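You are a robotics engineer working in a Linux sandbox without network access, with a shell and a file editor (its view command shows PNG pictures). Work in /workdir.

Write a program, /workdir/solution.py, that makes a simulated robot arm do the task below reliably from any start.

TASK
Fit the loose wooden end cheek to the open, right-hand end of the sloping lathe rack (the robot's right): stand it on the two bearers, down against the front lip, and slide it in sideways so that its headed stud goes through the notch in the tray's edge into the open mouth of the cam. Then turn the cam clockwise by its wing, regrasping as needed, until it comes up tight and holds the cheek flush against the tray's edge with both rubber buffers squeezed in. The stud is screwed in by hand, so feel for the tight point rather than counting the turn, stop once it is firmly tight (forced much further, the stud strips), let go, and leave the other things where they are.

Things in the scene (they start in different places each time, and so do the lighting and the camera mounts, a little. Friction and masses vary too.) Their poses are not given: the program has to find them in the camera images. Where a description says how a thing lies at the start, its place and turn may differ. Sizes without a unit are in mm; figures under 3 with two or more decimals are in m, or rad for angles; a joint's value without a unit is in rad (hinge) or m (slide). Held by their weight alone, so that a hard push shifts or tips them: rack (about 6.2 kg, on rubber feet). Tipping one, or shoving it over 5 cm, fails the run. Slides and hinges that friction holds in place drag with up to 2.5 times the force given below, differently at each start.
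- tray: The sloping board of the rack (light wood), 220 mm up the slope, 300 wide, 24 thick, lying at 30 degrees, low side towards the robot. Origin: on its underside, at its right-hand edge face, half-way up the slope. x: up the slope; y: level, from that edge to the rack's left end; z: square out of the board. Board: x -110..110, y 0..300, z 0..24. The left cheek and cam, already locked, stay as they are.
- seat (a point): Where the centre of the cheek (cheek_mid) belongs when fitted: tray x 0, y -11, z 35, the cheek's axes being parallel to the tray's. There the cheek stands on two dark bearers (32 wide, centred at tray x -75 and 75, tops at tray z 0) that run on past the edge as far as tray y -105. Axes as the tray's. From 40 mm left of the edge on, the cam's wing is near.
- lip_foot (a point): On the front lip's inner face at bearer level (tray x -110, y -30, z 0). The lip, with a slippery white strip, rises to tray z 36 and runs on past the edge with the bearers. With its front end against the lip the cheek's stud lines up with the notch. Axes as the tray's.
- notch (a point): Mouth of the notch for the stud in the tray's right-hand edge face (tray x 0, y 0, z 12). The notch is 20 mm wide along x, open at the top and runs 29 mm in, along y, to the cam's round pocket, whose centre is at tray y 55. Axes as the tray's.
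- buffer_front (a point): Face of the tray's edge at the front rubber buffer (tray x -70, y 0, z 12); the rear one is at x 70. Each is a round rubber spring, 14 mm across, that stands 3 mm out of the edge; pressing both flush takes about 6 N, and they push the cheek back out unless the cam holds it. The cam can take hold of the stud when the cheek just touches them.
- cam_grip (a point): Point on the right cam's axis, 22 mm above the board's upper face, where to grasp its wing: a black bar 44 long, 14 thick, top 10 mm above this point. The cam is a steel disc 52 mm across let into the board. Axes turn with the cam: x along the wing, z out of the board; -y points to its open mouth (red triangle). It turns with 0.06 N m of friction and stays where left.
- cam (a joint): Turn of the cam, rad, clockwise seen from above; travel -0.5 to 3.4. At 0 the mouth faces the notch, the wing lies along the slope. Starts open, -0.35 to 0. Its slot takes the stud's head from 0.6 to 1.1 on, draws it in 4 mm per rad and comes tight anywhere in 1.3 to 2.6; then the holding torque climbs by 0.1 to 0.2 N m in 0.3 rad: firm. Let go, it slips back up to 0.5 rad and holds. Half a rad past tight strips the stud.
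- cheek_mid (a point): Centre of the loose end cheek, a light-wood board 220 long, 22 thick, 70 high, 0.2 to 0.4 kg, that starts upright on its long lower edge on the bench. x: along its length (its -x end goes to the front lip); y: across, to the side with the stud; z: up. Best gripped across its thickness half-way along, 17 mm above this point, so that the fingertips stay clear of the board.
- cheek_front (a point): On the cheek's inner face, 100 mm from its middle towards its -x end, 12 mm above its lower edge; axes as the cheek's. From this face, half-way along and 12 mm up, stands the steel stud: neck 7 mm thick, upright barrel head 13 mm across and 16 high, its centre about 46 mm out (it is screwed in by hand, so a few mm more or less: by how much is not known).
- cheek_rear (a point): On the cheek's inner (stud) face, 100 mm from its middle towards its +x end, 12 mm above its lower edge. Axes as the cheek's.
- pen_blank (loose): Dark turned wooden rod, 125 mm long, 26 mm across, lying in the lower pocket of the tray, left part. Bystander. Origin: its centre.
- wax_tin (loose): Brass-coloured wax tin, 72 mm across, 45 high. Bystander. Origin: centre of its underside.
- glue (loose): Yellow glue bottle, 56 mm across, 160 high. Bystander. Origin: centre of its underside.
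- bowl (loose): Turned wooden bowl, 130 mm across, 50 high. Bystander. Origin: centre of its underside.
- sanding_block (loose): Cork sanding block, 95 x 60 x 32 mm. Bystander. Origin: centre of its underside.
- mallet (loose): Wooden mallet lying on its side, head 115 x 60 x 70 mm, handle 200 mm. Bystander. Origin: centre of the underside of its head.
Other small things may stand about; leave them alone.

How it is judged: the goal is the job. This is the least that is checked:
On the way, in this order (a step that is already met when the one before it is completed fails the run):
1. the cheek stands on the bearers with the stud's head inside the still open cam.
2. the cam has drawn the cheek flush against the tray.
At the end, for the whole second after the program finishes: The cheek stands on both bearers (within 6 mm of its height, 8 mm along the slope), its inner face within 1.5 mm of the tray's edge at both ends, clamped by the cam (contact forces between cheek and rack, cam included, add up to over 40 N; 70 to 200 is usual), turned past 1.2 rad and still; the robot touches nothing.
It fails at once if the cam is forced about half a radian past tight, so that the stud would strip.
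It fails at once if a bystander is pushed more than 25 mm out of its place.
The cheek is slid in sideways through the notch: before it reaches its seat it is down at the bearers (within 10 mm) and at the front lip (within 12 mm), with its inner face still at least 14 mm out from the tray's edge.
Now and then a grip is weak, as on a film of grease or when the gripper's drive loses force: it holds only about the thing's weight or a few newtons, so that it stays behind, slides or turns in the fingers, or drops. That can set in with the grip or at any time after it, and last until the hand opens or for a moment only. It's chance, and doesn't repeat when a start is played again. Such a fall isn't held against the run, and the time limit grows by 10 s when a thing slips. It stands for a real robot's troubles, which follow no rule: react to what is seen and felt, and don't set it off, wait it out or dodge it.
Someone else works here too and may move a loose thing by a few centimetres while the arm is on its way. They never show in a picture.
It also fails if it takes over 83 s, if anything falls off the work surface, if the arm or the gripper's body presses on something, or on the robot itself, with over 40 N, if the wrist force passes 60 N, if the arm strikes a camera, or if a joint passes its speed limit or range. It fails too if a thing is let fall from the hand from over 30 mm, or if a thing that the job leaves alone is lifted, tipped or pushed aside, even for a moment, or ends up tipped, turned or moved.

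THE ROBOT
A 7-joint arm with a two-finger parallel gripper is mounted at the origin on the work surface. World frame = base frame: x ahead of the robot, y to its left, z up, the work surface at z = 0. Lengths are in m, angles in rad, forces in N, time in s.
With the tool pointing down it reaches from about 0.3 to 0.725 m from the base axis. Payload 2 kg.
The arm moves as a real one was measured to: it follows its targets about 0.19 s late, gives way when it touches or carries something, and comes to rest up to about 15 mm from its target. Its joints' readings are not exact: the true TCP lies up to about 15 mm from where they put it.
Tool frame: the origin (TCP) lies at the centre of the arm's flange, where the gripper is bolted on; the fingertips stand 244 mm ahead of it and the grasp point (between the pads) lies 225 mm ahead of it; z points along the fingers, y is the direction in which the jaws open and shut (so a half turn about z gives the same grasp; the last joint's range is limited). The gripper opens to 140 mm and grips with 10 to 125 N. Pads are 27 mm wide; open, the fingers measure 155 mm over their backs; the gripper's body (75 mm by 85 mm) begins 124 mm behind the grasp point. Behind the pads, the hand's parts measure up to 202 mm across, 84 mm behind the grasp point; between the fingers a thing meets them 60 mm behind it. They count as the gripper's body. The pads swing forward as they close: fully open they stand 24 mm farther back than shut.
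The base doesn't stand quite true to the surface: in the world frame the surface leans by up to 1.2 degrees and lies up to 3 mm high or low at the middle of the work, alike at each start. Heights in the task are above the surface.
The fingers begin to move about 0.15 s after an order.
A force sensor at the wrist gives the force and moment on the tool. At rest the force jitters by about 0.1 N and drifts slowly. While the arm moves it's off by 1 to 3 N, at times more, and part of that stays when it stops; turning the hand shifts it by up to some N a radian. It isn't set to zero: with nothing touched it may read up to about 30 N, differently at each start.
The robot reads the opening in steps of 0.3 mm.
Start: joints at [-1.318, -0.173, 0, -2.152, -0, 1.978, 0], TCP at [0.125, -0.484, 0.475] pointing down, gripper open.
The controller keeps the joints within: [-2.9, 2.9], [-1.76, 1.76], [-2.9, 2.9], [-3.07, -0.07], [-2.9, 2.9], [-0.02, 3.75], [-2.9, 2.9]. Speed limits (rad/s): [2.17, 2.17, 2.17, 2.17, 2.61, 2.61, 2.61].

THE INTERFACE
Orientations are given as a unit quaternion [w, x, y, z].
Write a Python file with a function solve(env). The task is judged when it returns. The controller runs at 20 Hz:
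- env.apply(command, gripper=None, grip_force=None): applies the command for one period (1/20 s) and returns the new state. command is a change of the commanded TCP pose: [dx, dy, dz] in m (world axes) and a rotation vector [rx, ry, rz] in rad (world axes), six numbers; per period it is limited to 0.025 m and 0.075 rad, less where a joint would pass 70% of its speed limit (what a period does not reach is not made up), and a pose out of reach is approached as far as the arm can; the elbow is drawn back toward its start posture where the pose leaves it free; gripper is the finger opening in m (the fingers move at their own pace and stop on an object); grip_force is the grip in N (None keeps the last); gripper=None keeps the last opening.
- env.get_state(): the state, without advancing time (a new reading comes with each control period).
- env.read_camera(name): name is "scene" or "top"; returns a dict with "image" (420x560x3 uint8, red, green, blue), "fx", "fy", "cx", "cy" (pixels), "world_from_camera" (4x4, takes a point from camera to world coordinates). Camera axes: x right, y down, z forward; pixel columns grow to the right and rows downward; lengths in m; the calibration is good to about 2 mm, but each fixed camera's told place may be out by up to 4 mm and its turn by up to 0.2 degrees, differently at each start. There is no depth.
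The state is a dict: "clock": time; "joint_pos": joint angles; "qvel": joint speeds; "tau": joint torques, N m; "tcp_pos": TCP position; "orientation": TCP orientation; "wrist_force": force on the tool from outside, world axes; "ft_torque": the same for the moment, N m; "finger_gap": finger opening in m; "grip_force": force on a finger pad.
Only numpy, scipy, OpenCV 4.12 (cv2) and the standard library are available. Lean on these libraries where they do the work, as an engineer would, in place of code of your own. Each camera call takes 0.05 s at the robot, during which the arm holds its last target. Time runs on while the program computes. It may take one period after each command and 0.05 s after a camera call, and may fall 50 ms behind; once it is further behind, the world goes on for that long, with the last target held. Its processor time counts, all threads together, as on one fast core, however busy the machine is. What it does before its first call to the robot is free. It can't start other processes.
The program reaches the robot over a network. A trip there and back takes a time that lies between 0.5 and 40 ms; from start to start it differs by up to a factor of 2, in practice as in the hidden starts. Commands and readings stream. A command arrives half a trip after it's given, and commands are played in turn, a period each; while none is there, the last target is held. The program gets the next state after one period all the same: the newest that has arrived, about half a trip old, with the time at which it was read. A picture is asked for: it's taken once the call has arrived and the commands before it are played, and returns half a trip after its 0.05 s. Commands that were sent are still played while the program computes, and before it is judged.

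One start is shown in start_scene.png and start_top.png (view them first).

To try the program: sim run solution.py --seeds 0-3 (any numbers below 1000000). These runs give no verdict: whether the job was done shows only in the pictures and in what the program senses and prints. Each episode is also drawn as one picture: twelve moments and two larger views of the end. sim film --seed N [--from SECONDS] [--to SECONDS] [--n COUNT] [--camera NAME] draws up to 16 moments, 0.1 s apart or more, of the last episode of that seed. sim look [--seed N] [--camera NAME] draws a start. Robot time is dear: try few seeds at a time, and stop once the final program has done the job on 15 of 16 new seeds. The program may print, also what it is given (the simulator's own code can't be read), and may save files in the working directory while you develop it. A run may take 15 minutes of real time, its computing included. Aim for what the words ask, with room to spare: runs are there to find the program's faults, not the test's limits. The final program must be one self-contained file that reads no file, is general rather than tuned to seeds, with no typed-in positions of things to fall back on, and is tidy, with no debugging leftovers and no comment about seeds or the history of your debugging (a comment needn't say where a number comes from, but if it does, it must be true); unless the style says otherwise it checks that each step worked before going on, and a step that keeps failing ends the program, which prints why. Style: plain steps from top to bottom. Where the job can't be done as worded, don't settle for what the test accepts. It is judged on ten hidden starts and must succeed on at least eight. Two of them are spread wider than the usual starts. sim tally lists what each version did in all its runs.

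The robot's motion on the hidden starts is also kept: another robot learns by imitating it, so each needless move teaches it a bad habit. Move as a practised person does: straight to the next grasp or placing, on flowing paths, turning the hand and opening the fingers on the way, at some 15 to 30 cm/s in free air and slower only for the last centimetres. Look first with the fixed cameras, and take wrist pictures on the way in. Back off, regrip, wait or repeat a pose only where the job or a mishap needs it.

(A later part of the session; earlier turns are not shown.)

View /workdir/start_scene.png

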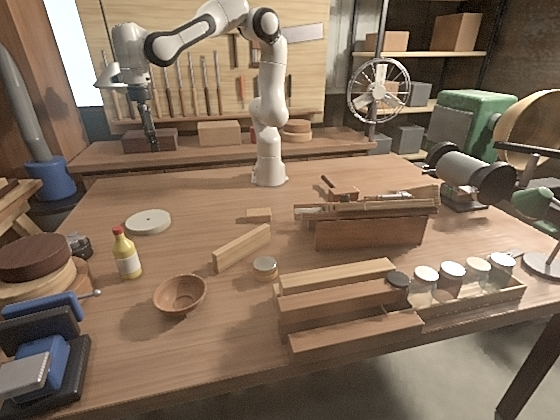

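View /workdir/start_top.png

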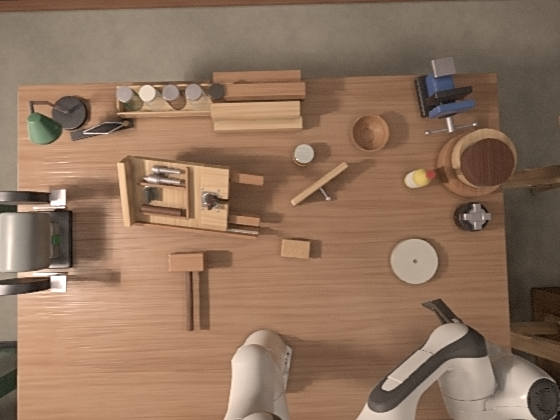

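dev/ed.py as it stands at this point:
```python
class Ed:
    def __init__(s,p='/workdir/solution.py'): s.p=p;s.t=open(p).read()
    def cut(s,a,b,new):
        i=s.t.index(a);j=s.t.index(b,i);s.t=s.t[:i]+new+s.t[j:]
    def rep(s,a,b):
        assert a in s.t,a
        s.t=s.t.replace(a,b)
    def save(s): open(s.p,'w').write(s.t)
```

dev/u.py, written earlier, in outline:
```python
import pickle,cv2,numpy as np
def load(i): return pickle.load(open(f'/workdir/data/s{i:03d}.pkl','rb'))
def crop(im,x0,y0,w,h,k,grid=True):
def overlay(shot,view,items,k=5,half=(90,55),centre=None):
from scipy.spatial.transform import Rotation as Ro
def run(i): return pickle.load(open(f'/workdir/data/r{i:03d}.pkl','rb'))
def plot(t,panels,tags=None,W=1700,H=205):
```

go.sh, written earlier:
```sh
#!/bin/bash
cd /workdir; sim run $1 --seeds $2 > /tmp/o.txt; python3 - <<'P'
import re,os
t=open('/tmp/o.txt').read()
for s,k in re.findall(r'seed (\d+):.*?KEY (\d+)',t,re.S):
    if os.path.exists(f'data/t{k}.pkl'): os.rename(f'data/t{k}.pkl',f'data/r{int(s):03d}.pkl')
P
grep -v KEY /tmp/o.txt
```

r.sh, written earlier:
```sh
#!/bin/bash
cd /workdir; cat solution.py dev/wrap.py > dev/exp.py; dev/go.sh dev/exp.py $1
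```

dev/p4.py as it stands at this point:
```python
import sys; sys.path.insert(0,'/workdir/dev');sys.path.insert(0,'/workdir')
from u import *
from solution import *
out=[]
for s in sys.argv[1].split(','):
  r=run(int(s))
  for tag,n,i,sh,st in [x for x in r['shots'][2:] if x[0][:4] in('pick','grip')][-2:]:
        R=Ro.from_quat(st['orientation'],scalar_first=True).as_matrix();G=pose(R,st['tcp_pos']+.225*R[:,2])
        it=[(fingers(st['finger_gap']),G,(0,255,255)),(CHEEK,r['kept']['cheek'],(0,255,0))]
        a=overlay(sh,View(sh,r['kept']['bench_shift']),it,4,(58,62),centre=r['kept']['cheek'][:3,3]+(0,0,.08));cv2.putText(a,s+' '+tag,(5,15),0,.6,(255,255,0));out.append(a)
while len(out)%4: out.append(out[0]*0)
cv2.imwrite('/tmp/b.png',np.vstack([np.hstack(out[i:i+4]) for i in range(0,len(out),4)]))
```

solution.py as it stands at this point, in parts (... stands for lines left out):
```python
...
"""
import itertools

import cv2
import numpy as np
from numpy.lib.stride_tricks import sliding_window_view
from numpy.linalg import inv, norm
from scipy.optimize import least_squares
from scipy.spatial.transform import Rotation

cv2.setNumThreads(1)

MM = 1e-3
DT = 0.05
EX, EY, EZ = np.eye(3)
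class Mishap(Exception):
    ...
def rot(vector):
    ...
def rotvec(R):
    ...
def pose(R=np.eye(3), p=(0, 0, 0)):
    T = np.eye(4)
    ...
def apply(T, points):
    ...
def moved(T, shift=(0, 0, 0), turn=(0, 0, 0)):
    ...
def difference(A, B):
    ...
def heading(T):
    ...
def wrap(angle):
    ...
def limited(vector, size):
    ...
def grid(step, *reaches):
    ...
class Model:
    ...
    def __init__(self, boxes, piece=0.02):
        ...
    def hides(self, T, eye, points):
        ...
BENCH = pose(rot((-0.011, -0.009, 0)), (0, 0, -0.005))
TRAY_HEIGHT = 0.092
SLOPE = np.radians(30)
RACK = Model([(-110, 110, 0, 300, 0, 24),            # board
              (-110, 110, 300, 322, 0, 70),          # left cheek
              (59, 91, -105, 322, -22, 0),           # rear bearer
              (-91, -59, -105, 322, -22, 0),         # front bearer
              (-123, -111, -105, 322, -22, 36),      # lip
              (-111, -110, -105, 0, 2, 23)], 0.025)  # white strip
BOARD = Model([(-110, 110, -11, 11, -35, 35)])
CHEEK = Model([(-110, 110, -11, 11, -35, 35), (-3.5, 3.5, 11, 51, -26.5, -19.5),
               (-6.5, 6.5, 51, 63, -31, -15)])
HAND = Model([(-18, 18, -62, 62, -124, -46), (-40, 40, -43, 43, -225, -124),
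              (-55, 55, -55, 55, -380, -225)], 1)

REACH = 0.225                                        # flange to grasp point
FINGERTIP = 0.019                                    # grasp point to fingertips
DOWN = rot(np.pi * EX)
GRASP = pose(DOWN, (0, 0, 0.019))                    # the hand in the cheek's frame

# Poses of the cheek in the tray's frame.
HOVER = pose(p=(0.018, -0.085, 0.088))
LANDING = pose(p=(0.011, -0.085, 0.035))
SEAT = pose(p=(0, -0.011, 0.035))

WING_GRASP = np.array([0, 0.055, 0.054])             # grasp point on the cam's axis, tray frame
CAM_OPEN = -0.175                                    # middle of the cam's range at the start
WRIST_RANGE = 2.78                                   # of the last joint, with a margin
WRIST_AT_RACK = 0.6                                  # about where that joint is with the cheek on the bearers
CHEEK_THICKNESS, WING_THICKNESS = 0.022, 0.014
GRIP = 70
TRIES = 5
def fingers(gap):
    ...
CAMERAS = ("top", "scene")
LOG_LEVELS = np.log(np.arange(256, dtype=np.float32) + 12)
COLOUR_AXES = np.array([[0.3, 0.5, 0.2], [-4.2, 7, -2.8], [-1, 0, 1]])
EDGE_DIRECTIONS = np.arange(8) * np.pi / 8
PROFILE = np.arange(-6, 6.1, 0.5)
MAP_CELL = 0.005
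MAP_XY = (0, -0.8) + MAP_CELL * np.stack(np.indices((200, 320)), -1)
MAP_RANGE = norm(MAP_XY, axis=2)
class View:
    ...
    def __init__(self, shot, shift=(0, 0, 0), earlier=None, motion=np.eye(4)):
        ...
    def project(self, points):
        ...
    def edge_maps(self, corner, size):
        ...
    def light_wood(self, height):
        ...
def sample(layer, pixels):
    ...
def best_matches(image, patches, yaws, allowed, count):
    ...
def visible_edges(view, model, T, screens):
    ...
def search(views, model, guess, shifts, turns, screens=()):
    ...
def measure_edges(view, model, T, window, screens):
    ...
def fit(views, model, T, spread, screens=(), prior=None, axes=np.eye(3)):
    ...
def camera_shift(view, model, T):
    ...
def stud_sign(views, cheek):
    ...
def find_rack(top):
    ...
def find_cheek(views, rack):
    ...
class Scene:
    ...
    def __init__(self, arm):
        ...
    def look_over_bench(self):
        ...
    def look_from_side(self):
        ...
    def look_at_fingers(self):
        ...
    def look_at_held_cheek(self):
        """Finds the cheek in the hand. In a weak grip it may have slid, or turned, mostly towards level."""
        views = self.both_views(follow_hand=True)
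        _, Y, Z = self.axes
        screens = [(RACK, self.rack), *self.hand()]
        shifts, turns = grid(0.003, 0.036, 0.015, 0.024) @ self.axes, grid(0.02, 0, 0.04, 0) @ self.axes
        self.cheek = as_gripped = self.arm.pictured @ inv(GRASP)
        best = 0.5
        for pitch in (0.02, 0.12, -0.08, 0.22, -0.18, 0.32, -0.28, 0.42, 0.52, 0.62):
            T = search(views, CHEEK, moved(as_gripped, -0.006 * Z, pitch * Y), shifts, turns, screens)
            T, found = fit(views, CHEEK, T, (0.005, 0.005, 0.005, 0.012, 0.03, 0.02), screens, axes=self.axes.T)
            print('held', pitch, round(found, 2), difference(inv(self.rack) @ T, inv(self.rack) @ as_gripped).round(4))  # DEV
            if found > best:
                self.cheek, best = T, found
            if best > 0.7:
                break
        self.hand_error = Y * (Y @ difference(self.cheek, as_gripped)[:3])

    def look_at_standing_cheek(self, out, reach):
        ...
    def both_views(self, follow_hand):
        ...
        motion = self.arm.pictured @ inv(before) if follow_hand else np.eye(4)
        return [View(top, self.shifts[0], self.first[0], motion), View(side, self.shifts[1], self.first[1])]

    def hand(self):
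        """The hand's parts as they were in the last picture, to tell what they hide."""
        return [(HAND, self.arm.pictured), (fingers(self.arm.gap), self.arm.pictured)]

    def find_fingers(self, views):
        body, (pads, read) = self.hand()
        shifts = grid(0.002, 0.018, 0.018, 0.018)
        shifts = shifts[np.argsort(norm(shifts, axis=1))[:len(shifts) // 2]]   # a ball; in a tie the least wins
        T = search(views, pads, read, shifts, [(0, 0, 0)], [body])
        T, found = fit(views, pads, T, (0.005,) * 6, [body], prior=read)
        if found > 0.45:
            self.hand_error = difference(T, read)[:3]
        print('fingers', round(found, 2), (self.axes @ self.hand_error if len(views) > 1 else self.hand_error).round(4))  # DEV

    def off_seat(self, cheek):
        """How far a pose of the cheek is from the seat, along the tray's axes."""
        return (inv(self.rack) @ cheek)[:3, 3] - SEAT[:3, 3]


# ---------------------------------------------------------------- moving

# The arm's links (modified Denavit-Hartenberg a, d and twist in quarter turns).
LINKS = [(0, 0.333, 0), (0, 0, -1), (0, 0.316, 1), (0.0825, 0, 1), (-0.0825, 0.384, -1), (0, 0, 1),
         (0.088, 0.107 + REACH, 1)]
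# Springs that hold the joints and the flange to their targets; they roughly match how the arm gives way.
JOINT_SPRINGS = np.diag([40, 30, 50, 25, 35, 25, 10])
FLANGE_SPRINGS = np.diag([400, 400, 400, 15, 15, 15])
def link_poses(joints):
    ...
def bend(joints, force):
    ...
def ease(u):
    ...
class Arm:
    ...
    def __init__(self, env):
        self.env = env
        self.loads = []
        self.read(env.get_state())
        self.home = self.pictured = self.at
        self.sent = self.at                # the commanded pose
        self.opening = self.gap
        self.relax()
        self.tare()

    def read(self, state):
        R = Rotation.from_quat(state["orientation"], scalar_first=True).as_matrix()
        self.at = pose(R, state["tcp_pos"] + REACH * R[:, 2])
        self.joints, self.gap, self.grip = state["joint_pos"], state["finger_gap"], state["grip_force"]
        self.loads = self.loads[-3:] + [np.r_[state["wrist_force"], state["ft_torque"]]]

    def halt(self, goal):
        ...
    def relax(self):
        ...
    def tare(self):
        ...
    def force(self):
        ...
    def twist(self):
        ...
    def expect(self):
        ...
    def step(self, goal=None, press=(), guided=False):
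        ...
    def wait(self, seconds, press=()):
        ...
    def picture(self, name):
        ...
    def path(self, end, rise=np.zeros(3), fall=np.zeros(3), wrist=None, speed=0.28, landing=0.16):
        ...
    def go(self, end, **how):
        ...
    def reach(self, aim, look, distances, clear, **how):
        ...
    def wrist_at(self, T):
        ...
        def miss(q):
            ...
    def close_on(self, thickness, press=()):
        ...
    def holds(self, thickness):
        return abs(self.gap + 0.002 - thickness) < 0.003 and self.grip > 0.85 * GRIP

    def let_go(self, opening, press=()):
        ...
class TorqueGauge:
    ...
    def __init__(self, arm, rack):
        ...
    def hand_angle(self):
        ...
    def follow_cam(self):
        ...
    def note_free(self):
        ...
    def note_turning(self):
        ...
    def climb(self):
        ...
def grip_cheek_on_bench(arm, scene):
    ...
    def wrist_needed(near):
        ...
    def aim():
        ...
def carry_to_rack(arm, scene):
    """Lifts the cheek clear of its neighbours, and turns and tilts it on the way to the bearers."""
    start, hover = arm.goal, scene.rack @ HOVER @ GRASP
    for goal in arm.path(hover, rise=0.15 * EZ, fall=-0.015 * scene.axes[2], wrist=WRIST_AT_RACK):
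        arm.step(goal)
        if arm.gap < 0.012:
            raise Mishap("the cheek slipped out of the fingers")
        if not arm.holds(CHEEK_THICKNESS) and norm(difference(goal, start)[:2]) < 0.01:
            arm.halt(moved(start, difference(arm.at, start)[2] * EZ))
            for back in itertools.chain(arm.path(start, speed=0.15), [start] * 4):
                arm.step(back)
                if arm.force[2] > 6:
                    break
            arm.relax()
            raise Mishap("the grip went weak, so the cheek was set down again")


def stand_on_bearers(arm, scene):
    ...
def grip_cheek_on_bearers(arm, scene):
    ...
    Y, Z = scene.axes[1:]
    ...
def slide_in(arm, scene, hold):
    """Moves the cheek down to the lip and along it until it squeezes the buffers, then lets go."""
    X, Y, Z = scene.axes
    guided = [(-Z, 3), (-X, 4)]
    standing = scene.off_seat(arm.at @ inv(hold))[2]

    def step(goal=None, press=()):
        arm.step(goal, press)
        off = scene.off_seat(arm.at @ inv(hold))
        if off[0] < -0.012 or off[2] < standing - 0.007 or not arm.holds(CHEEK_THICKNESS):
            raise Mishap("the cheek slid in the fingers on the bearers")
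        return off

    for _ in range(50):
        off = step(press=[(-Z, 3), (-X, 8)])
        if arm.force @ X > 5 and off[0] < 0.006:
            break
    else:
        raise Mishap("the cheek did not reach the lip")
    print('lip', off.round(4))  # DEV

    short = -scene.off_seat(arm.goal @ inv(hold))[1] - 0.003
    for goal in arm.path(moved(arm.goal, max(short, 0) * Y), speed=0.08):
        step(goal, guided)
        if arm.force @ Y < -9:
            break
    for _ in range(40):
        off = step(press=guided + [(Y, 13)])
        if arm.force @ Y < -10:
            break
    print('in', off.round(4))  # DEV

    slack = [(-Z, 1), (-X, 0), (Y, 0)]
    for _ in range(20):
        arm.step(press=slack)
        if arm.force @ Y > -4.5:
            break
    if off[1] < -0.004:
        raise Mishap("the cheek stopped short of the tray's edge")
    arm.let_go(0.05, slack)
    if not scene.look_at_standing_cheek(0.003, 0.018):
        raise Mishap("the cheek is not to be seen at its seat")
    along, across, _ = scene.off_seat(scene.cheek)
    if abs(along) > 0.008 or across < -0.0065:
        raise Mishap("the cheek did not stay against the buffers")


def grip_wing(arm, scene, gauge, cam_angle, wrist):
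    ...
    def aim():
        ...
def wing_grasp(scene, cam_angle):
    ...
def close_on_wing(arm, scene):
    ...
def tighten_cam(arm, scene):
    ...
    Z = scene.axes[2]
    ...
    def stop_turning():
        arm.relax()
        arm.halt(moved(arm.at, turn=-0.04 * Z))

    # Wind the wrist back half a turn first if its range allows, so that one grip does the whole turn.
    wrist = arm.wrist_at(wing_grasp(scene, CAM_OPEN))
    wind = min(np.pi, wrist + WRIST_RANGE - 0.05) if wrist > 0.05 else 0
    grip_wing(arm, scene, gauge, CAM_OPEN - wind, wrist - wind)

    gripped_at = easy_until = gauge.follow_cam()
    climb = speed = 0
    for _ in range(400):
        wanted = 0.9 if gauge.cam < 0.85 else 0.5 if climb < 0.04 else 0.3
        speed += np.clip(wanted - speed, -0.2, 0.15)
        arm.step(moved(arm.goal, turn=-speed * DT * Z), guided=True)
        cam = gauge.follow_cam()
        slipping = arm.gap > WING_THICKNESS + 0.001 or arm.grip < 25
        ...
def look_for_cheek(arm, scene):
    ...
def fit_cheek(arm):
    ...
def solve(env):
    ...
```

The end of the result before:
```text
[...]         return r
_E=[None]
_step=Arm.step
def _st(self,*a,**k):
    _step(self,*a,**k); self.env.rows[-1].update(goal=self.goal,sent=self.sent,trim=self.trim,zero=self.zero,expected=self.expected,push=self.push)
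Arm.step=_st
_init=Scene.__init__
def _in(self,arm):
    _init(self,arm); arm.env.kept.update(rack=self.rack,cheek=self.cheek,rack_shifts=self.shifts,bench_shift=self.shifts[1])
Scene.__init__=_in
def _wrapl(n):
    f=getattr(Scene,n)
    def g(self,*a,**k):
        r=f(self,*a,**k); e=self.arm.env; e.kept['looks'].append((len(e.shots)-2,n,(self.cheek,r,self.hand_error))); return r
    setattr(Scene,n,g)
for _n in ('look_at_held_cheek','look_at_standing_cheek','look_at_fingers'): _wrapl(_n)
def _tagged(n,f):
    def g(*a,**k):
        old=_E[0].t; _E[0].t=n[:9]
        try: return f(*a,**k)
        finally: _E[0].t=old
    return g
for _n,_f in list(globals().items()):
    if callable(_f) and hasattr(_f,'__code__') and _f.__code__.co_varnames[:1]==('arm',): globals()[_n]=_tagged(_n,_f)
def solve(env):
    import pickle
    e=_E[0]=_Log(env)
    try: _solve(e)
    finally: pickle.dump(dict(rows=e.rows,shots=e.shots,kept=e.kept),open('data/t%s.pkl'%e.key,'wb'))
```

```bash
cd /workdir && cp solution.py dev/v_before_final.py && cat dev/go.sh && python3 - <<'E'
import sys; sys.path.insert(0,'dev')
from ed import Ed
e=Ed()
e.cut("    def find_fingers(self, views):","    def off_seat",'''    def find_fingers(self, views):
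        """Measures how far the fingers are from their read place, as far as the views can tell.

        That is across the hand's axis only, and with one view only across its line of sight too.
        """
        body, (pads, read) = self.hand()
        axis = read[:3, 2]
        shifts = grid(0.002, 0.018, 0.018, 0.006) @ read[:3, :3].T
        shifts = shifts[np.argsort(norm(shifts, axis=1))]                  # in a tie the least wins
        T = search(views, pads, read, shifts, [(0, 0, 0)], [body])
        T, found = fit(views, pads, T, (0.005,) * 6, [body], prior=read)
        if found > 0.45:
            unclear = [axis] if len(views) > 1 else [axis, read[:3, 3] - views[0].eye]
            across = null_space(unclear)
            self.hand_error = across @ across.T @ difference(T, read)[:3]
        print('fingers', round(found, 2), (self.axes @ self.hand_error if len(views) > 1 else self.hand_error).round(4), difference(T, read)[:3].round(4))  # DEV

''')
e.rep("from scipy.optimize","from scipy.linalg import null_space\nfrom scipy.optimize")
e.rep("GRASP = pose(DOWN, (0, 0, 0.019))","GRASP = pose(DOWN, (0, 0, 0.022))")
e.rep("0.055, 0.054]","0.055, 0.055]")
e.rep('''        best = 0.5
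        for pitch''','''        to_beat = 0.5
        for pitch''')
e.rep('''            if found > best:
                self.cheek, best = T, found
            if best > 0.7:
                break
''','''            if found > to_beat:            # a larger turn has to match clearly better
                self.cheek, to_beat = T, found + 0.07
            if to_beat > 0.77:
                break
''')
e.rep("if abs(along) > 0.008 or across","if along > 0.008 or across")
e.rep('''        self.loads = []
''','''        self.loads, self.grips = [], []
''')
e.rep('''        self.joints, self.gap, self.grip = state["joint_pos"], state["finger_gap"], state["grip_force"]
''','''        self.joints, self.gap = state["joint_pos"], state["finger_gap"]
        self.grips = self.grips[-2:] + [state["grip_force"]]
''')
e.rep("self.grip > 0.85 * GRIP","max(self.grips) > 0.9 * GRIP")
e.rep("arm.grip < 25","max(arm.grips) < 25")
e.save()
E
cat dev/p1.py | head -40; ls data | head -50
```

```text
#!/bin/bash
cd /workdir; sim run $1 --seeds $2 > /tmp/o.txt; python3 - <<'P'
import re,os
t=open('/tmp/o.txt').read()
for s,k in re.findall(r'seed (\d+):.*?KEY (\d+)',t,re.S):
    if os.path.exists(f'data/t{k}.pkl'): os.rename(f'data/t{k}.pkl',f'data/r{int(s):03d}.pkl')
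P
grep -v KEY /tmp/o.txt
import sys; sys.path.insert(0,'/workdir/dev')
from u import *
r=run(int(sys.argv[1]));g,R,P=arrays(r);K=r['kept']['rack'];Rk=K[:3,:3]
t=g('clock');sent=g('sent');goal=g('goal')
m=(t>=float(sys.argv[2]))&(t<=float(sys.argv[3])) if len(sys.argv)>2 else t>-1
F=g('wrist_force')-g('zero')[:,:3];M=g('ft_torque')-g('zero')[:,3:]
if not np.any(g('zero')[0]): z=~g('zero').any(1);F[z]-=F[0].copy();M[z]-=M[0].copy()
pan=[('pos tray mm',(P-K[:3,3])@Rk*1e3),('sent-at mm',(sent[:,:3,3]-P)@Rk*1e3),('rot sent-at deg',np.degrees(Ro.from_matrix(sent[:,:3,:3]@R.transpose(0,2,1)).as_rotvec())@Rk),('rot goal-at deg',np.clip(np.degrees(Ro.from_matrix(goal[:,:3,:3]@R.transpose(0,2,1)).as_rotvec())@Rk,-4,4)),('F tray',np.clip(F@Rk,-25,25)),('M sensor',np.clip(M@Rk,-3,3)),('twist',np.clip(-np.einsum('ni,ni->n',M,R[:,:,2]),-.3,.6)),('q',g('joint_pos')),('gap, grip',np.c_[g('finger_gap')*1e3,g('grip_force')])]
cv2.imwrite('/tmp/a.png',plot(t[m],[(a,b[m]) for a,b in pan],list(g('tag')[m])))
r002.pkl
r003.pkl
r004.pkl
r005.pkl
r006.pkl
r007.pkl
r008.pkl
r009.pkl
r010.pkl
r011.pkl
r012.pkl
r013.pkl
r014.pkl
r015.pkl
r016.pkl
r017.pkl
r018.pkl
r902.pkl
r903.pkl
r904.pkl
r914.pkl
r915.pkl
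r916.pkl
r917.pkl
r918.pkl
r919.pkl
r920.pkl
s000.pkl
s001.pkl
s002.pkl
s003.pkl
s004.pkl
s005.pkl
s006.pkl
s007.pkl
s008.pkl
s009.pkl
s010.pkl
s011.pkl
s012.pkl
s013.pkl
s014.pkl
s015.pkl
s016.pkl
s017.pkl
s018.pkl
s019.pkl
```

```bash
cd /workdir && cat > /tmp/m.py <<'E'
import sys; sys.path.insert(0,'/workdir/dev')
from u import *
for s in map(int,sys.argv[1].split(',')):
    r=run(s);g,R,P=arrays(r);K=r['kept']['rack'];Rk=K[:3,:3]
    tag=g('tag');F=(g('wrist_force')-g('zero')[:,:3])@Rk;M=(g('ft_torque')-g('zero')[:,3:])@Rk
    i=np.flatnonzero(tag=='slide_in'); k=i[F[i,1].argmin()]
    print(s,'Fy',F[k-14:k+8:2,1].round(1),'\n   Mz',M[k-14:k+8:2,2].round(2))
    for n,name,(T,res,he) in r['kept']['looks']:
        if name=='look_at_standing_cheek':
            D=np.linalg.inv(K)@T; print('   ',(D[:3,3]*1e3).round(1),round(np.arctan2(D[1,0],D[0,0]),3))
E
python3 /tmp/m.py 11,12,13,14,15,16,17,18
```

```text
11 Fy [ -2.2  -3.2  -4.6  -6.1  -7.7  -9.4 -10.3 -11.5 -10.1  -8.4  -7. ] 
   Mz [0.22 0.15 0.14 0.17 0.18 0.2  0.22 0.23 0.25 0.25 0.2 ]
    [ -0.1 -81.7  36.2] -0.004
    [  0.6 -80.9  35.5] -0.029
    [ -8.1 -14.1  35.3] 0.016
    [ -2.3 -14.   35.2] 0.013
    [ -0.8 -14.2  35.4] 0.017
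    [ -0.5 -10.4  35.3] 0.007
12 Fy [ -1.4  -3.9  -4.6  -5.6  -7.6  -9.5 -10.5 -11.6  -9.7  -7.9  -6.5] 
   Mz [0.05 0.03 0.05 0.05 0.03 0.03 0.02 0.03 0.02 0.05 0.03]
    [ -2.4 -12.9  35.4] -0.002
    [ -0.9 -10.6  35.5] 0.001
13 Fy [ -1.3  -1.3  -4.8  -5.8  -7.2  -9.4 -10.7 -11.3  -9.7  -8.1  -6.8] 
   Mz [0.18 0.17 0.15 0.16 0.15 0.18 0.16 0.17 0.17 0.17 0.13]
    [ -2.2 -15.7  35.7] 0.029
    [ -0.3 -11.5  36.2] 0.011
14 Fy [ -1.5  -3.5  -4.1  -5.1  -6.9  -8.6 -10.3 -11.6  -9.9  -7.9  -6.5] 
   Mz [0.05 0.08 0.07 0.09 0.07 0.07 0.12 0.13 0.08 0.07 0.05]
    [ -1.7 -11.9  34.9] -0.011
    [ -1.7 -10.8  34.6] 0.007
15 Fy [ -1.8  -1.8  -3.4  -5.4  -6.4  -9.2 -10.2 -11.   -9.4  -8.1  -6.5] 
   Mz [-0.01  0.01  0.01  0.    0.   -0.02 -0.03 -0.06 -0.03 -0.03 -0.01]
    [ -2.1 -13.2  35.4] 0.001
    [ -0.2 -10.2  35.4] 0.002
16 Fy [ -1.7  -2.6  -4.6  -6.3  -7.9  -9.2 -10.7 -11.2  -9.6  -7.9  -6.3] 
   Mz [ 0.   -0.1  -0.12 -0.17 -0.21 -0.27 -0.29 -0.34 -0.37 -0.42 -0.43]
    [ -3.4 -15.1  35.4] 0.021
    [ -0.6 -10.6  35.5] 0.002
17 Fy [ -2.5  -1.6  -2.3  -6.3  -6.4  -9.5 -10.8 -11.7  -9.8  -8.5  -7.2] 
   Mz [0.16 0.12 0.02 0.06 0.11 0.12 0.14 0.18 0.21 0.22 0.19]
    [ -0.7 -15.   34.7] -0.0
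    [  0.1 -11.7  34.8] -0.013
18 Fy [ -1.8  -4.4  -5.1  -6.3  -8.1  -9.3 -11.  -11.9 -10.4  -8.8  -7.7] 
   Mz [0.24 0.23 0.23 0.28 0.34 0.4  0.39 0.41 0.43 0.38 0.34]
    [ -1.5 -12.7  35.9] 0.015
    [ 0.4 -9.4 35.8] 0.006
```

```bash
cd /workdir && dev/r.sh 20-22
```

```text
seed 20: ran (23.47 s, 0.28 s of it while the program computed)
  peaks (forces smoothed over 0.04 s; joint_speed as a share of its limit): {'wrist_N': 11.83, 'joint_speed': 0.47}; upsets: ['cheek was moved 26 mm at 1.5 s']
  printed:
    side 0.78 [ 0.4212 -0.2303  0.0367]
    fingers 0.78 [-0.0001  0.0051 -0.0001] [ 0.0002  0.0051 -0.0009]
    side 0.78 [ 0.4204 -0.2303  0.0363]
    fingers 0.88 [ 0.0002  0.006  -0.    ] [ 0.0004  0.006  -0.0005]
    held 0.02 0.78 [-0.0027  0.0059  0.0019  0.0021 -0.0093 -0.0013]
    down [ 0.0122 -0.0745  0.003 ]
    lip [-0.0002 -0.0744  0.0029]
    in [0.0008 0.0043 0.0025]
    standing 0.8 [-0.0001 -0.0028 -0.0005  0.0004  0.0006 -0.0055]
    fingers 0.7 [-0.0025 -0.0016 -0.    ] [-0.0008 -0.0016 -0.0034]
    The cam is firm at 1.61 rad: its torque climbed 0.12 N m in the last 0.3 rad.
    standing 0.84 [-0.0003 -0.     -0.0004 -0.0001  0.0004  0.0059]
    The cheek is fitted; the cameras put it 0.0 mm from flush.
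seed 21: ran (27.75 s, 0.53 s of it while the program computed)
  peaks (forces smoothed over 0.04 s; joint_speed as a share of its limit): {'wrist_N': 11.77, 'joint_speed': 0.53}
  printed:
    side 0.81 [ 0.4189 -0.3003  0.0371]
    fingers 0.71 [-0.001   0.0111 -0.0002] [-0.0013  0.0111 -0.0004]
    side 0.79 [ 0.4187 -0.3002  0.0371]
    fingers 0.62 [-0.0003  0.0047 -0.0001] [-0.0012  0.0047  0.0028]
    Try 1: the grip went weak, so the cheek was set down again.
    side 0.73 [ 0.4159 -0.3     0.0371]
    held 0.02 0.67 [ 0.0027  0.0009  0.0017 -0.0043  0.0072 -0.0027]
    held 0.12 0.66 [ 0.001   0.0015 -0.0004 -0.0045  0.035  -0.0024]
    held -0.08 0.68 [ 0.004   0.0005  0.0032 -0.0037 -0.0092 -0.0037]
    held 0.22 0.63 [ 0.0051  0.0025 -0.001  -0.0012  0.1609  0.0063]
    held -0.18 0.61 [-0.0022  0.0004 -0.0013 -0.0057 -0.1546 -0.016 ]
    held 0.32 0.57 [ 0.0079  0.0028 -0.0007 -0.0019  0.2712  0.0088]
    held -0.28 0.56 [-2.600e-03 -1.000e-04 -1.500e-03 -2.400e-03 -2.145e-01 -1.360e-02]
    held 0.42 0.5 [ 0.0106  0.0035  0.0014 -0.0008  0.3695  0.0048]
    held 0.52 0.41 [ 0.0209  0.001   0.0136 -0.0015  0.4872  0.0075]
    held 0.62 0.43 [ 0.0151  0.0046 -0.003  -0.0036  0.6035  0.0171]
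    down [ 0.0121 -0.074   0.0021]
    lip [-0.0013 -0.0684  0.002 ]
    in [-0.0015  0.0011  0.0026]
    standing 0.62 [ 0.0002 -0.0037 -0.0001  0.      0.0001  0.0048]
    fingers 0.63 [-0.0037 -0.0009 -0.    ] [-0.0024 -0.0005 -0.0036]
    The cam is firm at 1.82 rad: its torque climbed 0.20 N m in the last 0.3 rad.
    standing 0.63 [-0.0005 -0.0012 -0.0005  0.0002  0.0005  0.0004]
    The cheek is fitted; the cameras put it 1.2 mm from flush.
seed 22: ran (29.72 s, 0.42 s of it while the program computed)
  peaks (forces smoothed over 0.04 s; joint_speed as a share of its limit): {'wrist_N': 11.26, 'joint_speed': 0.47}
  printed:
    side 0.83 [ 0.4895 -0.3559  0.0383]
    fingers 0.68 [-0.0015  0.0126 -0.    ] [-0.0019  0.0125 -0.0011]
    side 0.83 [ 0.4895 -0.3561  0.0383]
    fingers 0.69 [-0.0012  0.0104 -0.0001] [-0.0016  0.0104 -0.0005]
    Try 1: the grip went weak, so the cheek was set down again.
    side 0.82 [ 0.4805 -0.3503  0.0383]
    held 0.02 0.79 [-0.009   0.0061  0.0057  0.0022  0.0465 -0.0155]
    down [ 0.0116 -0.0733  0.0042]
    lip [ 0.0003 -0.0765  0.0039]
    in [0.0004 0.0059 0.0045]
    standing 0.76 [-0.0005 -0.0038 -0.0006  0.      0.0004  0.0082]
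    fingers 0.58 [-0.0014 -0.0015 -0.    ] [-0.001  -0.0016 -0.0009]
    The cam is firm at 2.16 rad: its torque climbed 0.12 N m in the last 0.3 rad.
    standing 0.75 [-0.0004 -0.0005 -0.0006 -0.0004  0.0001  0.0003]
    The cheek is fitted; the cameras put it 0.5 mm from flush.
seed 20 drawn, picture: /workdir/pics/film_50_20.png
seed 21 drawn, picture: /workdir/pics/film_50_21.png
seed 22 drawn, picture: /workdir/pics/film_50_22.png
3 run
```

```bash
cd /workdir && cat > /tmp/g.py <<'E'
import sys; sys.path.insert(0,'/workdir/dev')
from u import *
for s in map(int,sys.argv[1].split(',')):
    r=run(s);g,R,P=arrays(r)
    tag=g('tag');i=np.flatnonzero(tag=='carry_to_')[0]
    print(s,g('grip_force')[i-8:i+30].round(0),(P[i-8:i+30,2]*1e3).round(0),g('clock')[i], g('joint_pos')[tag=='grip_wing'][[0,-1],6], g('joint_pos')[tag=='tighten_c'][-1,6])
E
python3 /tmp/g.py 20,21,22; python3 dev/p3.py 20,21,22
```

View /tmp/a.png

View /workdir/pics/film_50_21.png

```text
20 [ 0.  0.  1. 10. 56. 69. 69. 69. 70. 70. 70. 70. 70. 70. 70. 70. 70. 70.
 70. 70. 70. 70. 70. 70. 69. 69. 69. 69. 69. 69. 69. 69. 69. 69. 69. 69.
 69. 69.] [ 57.  57.  57.  58.  58.  58.  58.  58.  58.  58.  58.  58.  59.  60.
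  64.  70.  78.  89. 101. 115. 128. 142. 155. 168. 179. 189. 197. 203.
 207. 209. 210. 210. 210. 209. 208. 207. 206. 205.] 4.2333 [-0.1546308  -2.70079803] -1.165463915254935
21 [ 0.  0.  0. 11. 58. 70. 70. 70. 19. 13. 12. 12. 12. 11. 11. 12. 12. 12.
 12. 12. 12. 12. 12. 12.  1.  0.  0.  0.  0.  0.  0.  0.  0.  0.  0.  0.
  0.  0.] [59. 59. 59. 59. 59. 59. 59. 59. 59. 59. 59. 59. 60. 61. 61. 61. 61. 61.
 61. 61. 60. 60. 60. 60. 60. 60. 60. 60. 60. 60. 60. 60. 60. 60. 60. 60.
 60. 60.] 4.1333 [ 1.29412669 -1.84852844] 0.20303347035908406
22 [ 0.  0.  0. 11. 58. 70. 70. 70. 70. 70. 70. 69. 69. 69. 69. 69. 62. 61.
 61. 61. 61. 61. 61. 61. 61. 61. 61. 61. 62. 61. 61. 60. 58. 58. 58. 58.
 58. 58.] [ 60.  60.  60.  60.  61.  60.  60.  60.  60.  60.  61.  61.  61.  63.
  67.  73.  81.  92. 104. 118. 132. 144. 149. 146. 135. 118.  98.  78.
  61.  49.  43.  42.  43.  44.  45.  46.  46.  47.] 4.8833 [ 0.11514208 -2.58759255] -0.30634416628913475
20 [-0.05375798  0.35502613 -0.03190169] 0.008397520630529235
21 [-3.64833043e-02 -1.43329461e-04  3.74403964e-01] 0.01107612678718667
22 [-0.00827814  0.18228766 -0.86820095] 0.010143785559117002
```

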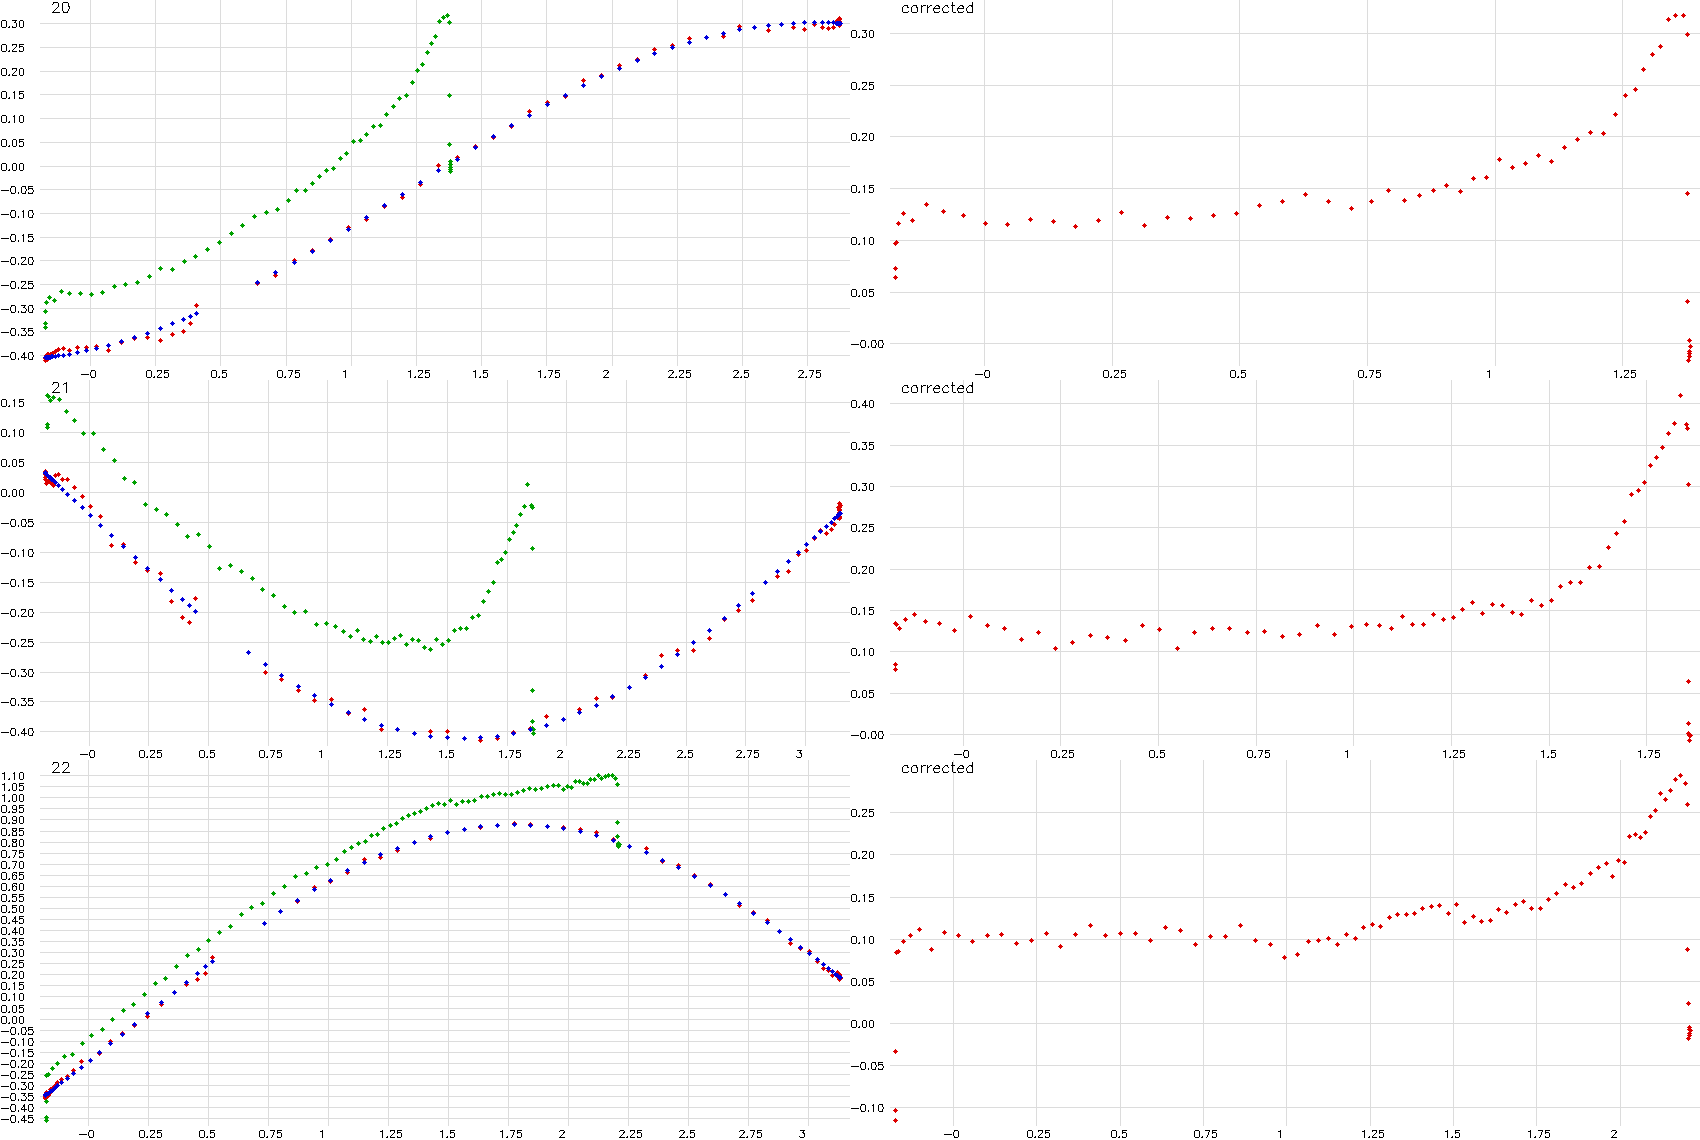

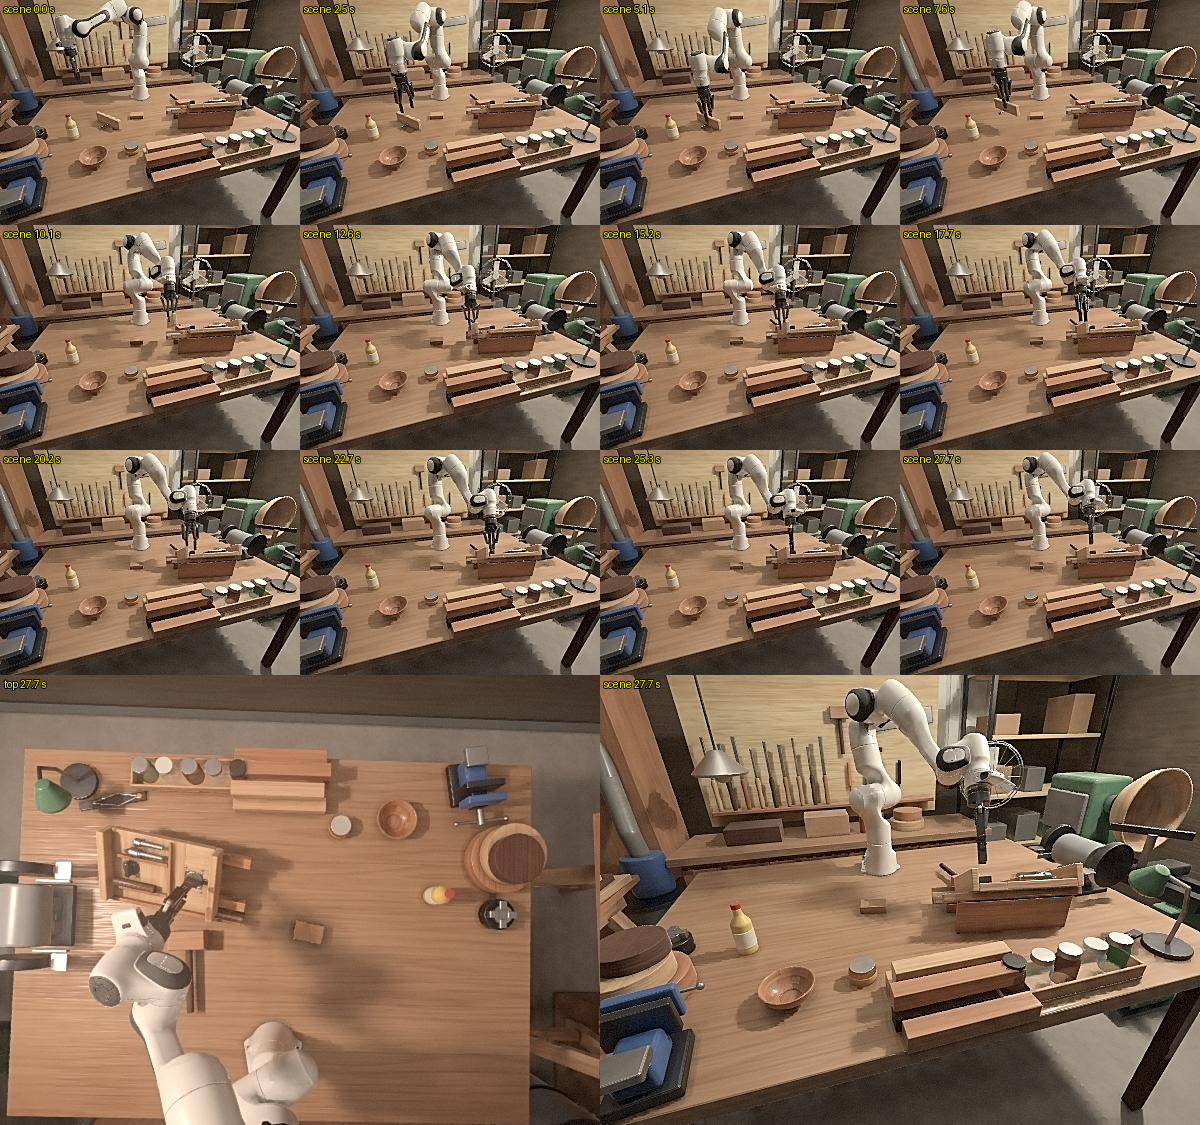

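```bash
cd /workdir && python3 - <<'E'
import sys; sys.path.insert(0,'dev')
from ed import Ed
e=Ed()
e.rep("            arm.halt(moved(start, difference(arm.at, start)[2] * EZ))\n","            arm.goal = moved(start, difference(arm.at, start)[2] * EZ)\n")
e.save()
E
cat > /tmp/mo.py <<'E'
import sys; sys.path.insert(0,'/workdir/dev')
from u import *
import pickle,glob
ims=[]
for s in range(7,23):
    try: r=run(s)
    except Exception: continue
    sh=r['shots'][0][3]; im=cv2.cvtColor(sh['image'],cv2.COLOR_RGB2BGR).copy()
    g,R,P=arrays(r); W=np.linalg.inv(sh['world_from_camera'])
    for p in P:
        q=W@np.r_[p[:2],0.15,1]; cv2.circle(im,(int(sh['fx']*q[0]/q[2]+sh['cx']),int(sh['fy']*q[1]/q[2]+sh['cy'])),1,(255,0,0),-1)
    cv2.putText(im,str(s),(130,100),0,0.8,(0,255,255),2)
    ims.append(im[70:380,120:540])
while len(ims)%4: ims.append(ims[0]*0)
cv2.imwrite('/tmp/b.png',np.vstack([np.hstack(ims[i:i+4]) for i in range(0,len(ims),4)]))
E
python3 /tmp/mo.py
```

View /tmp/b.png

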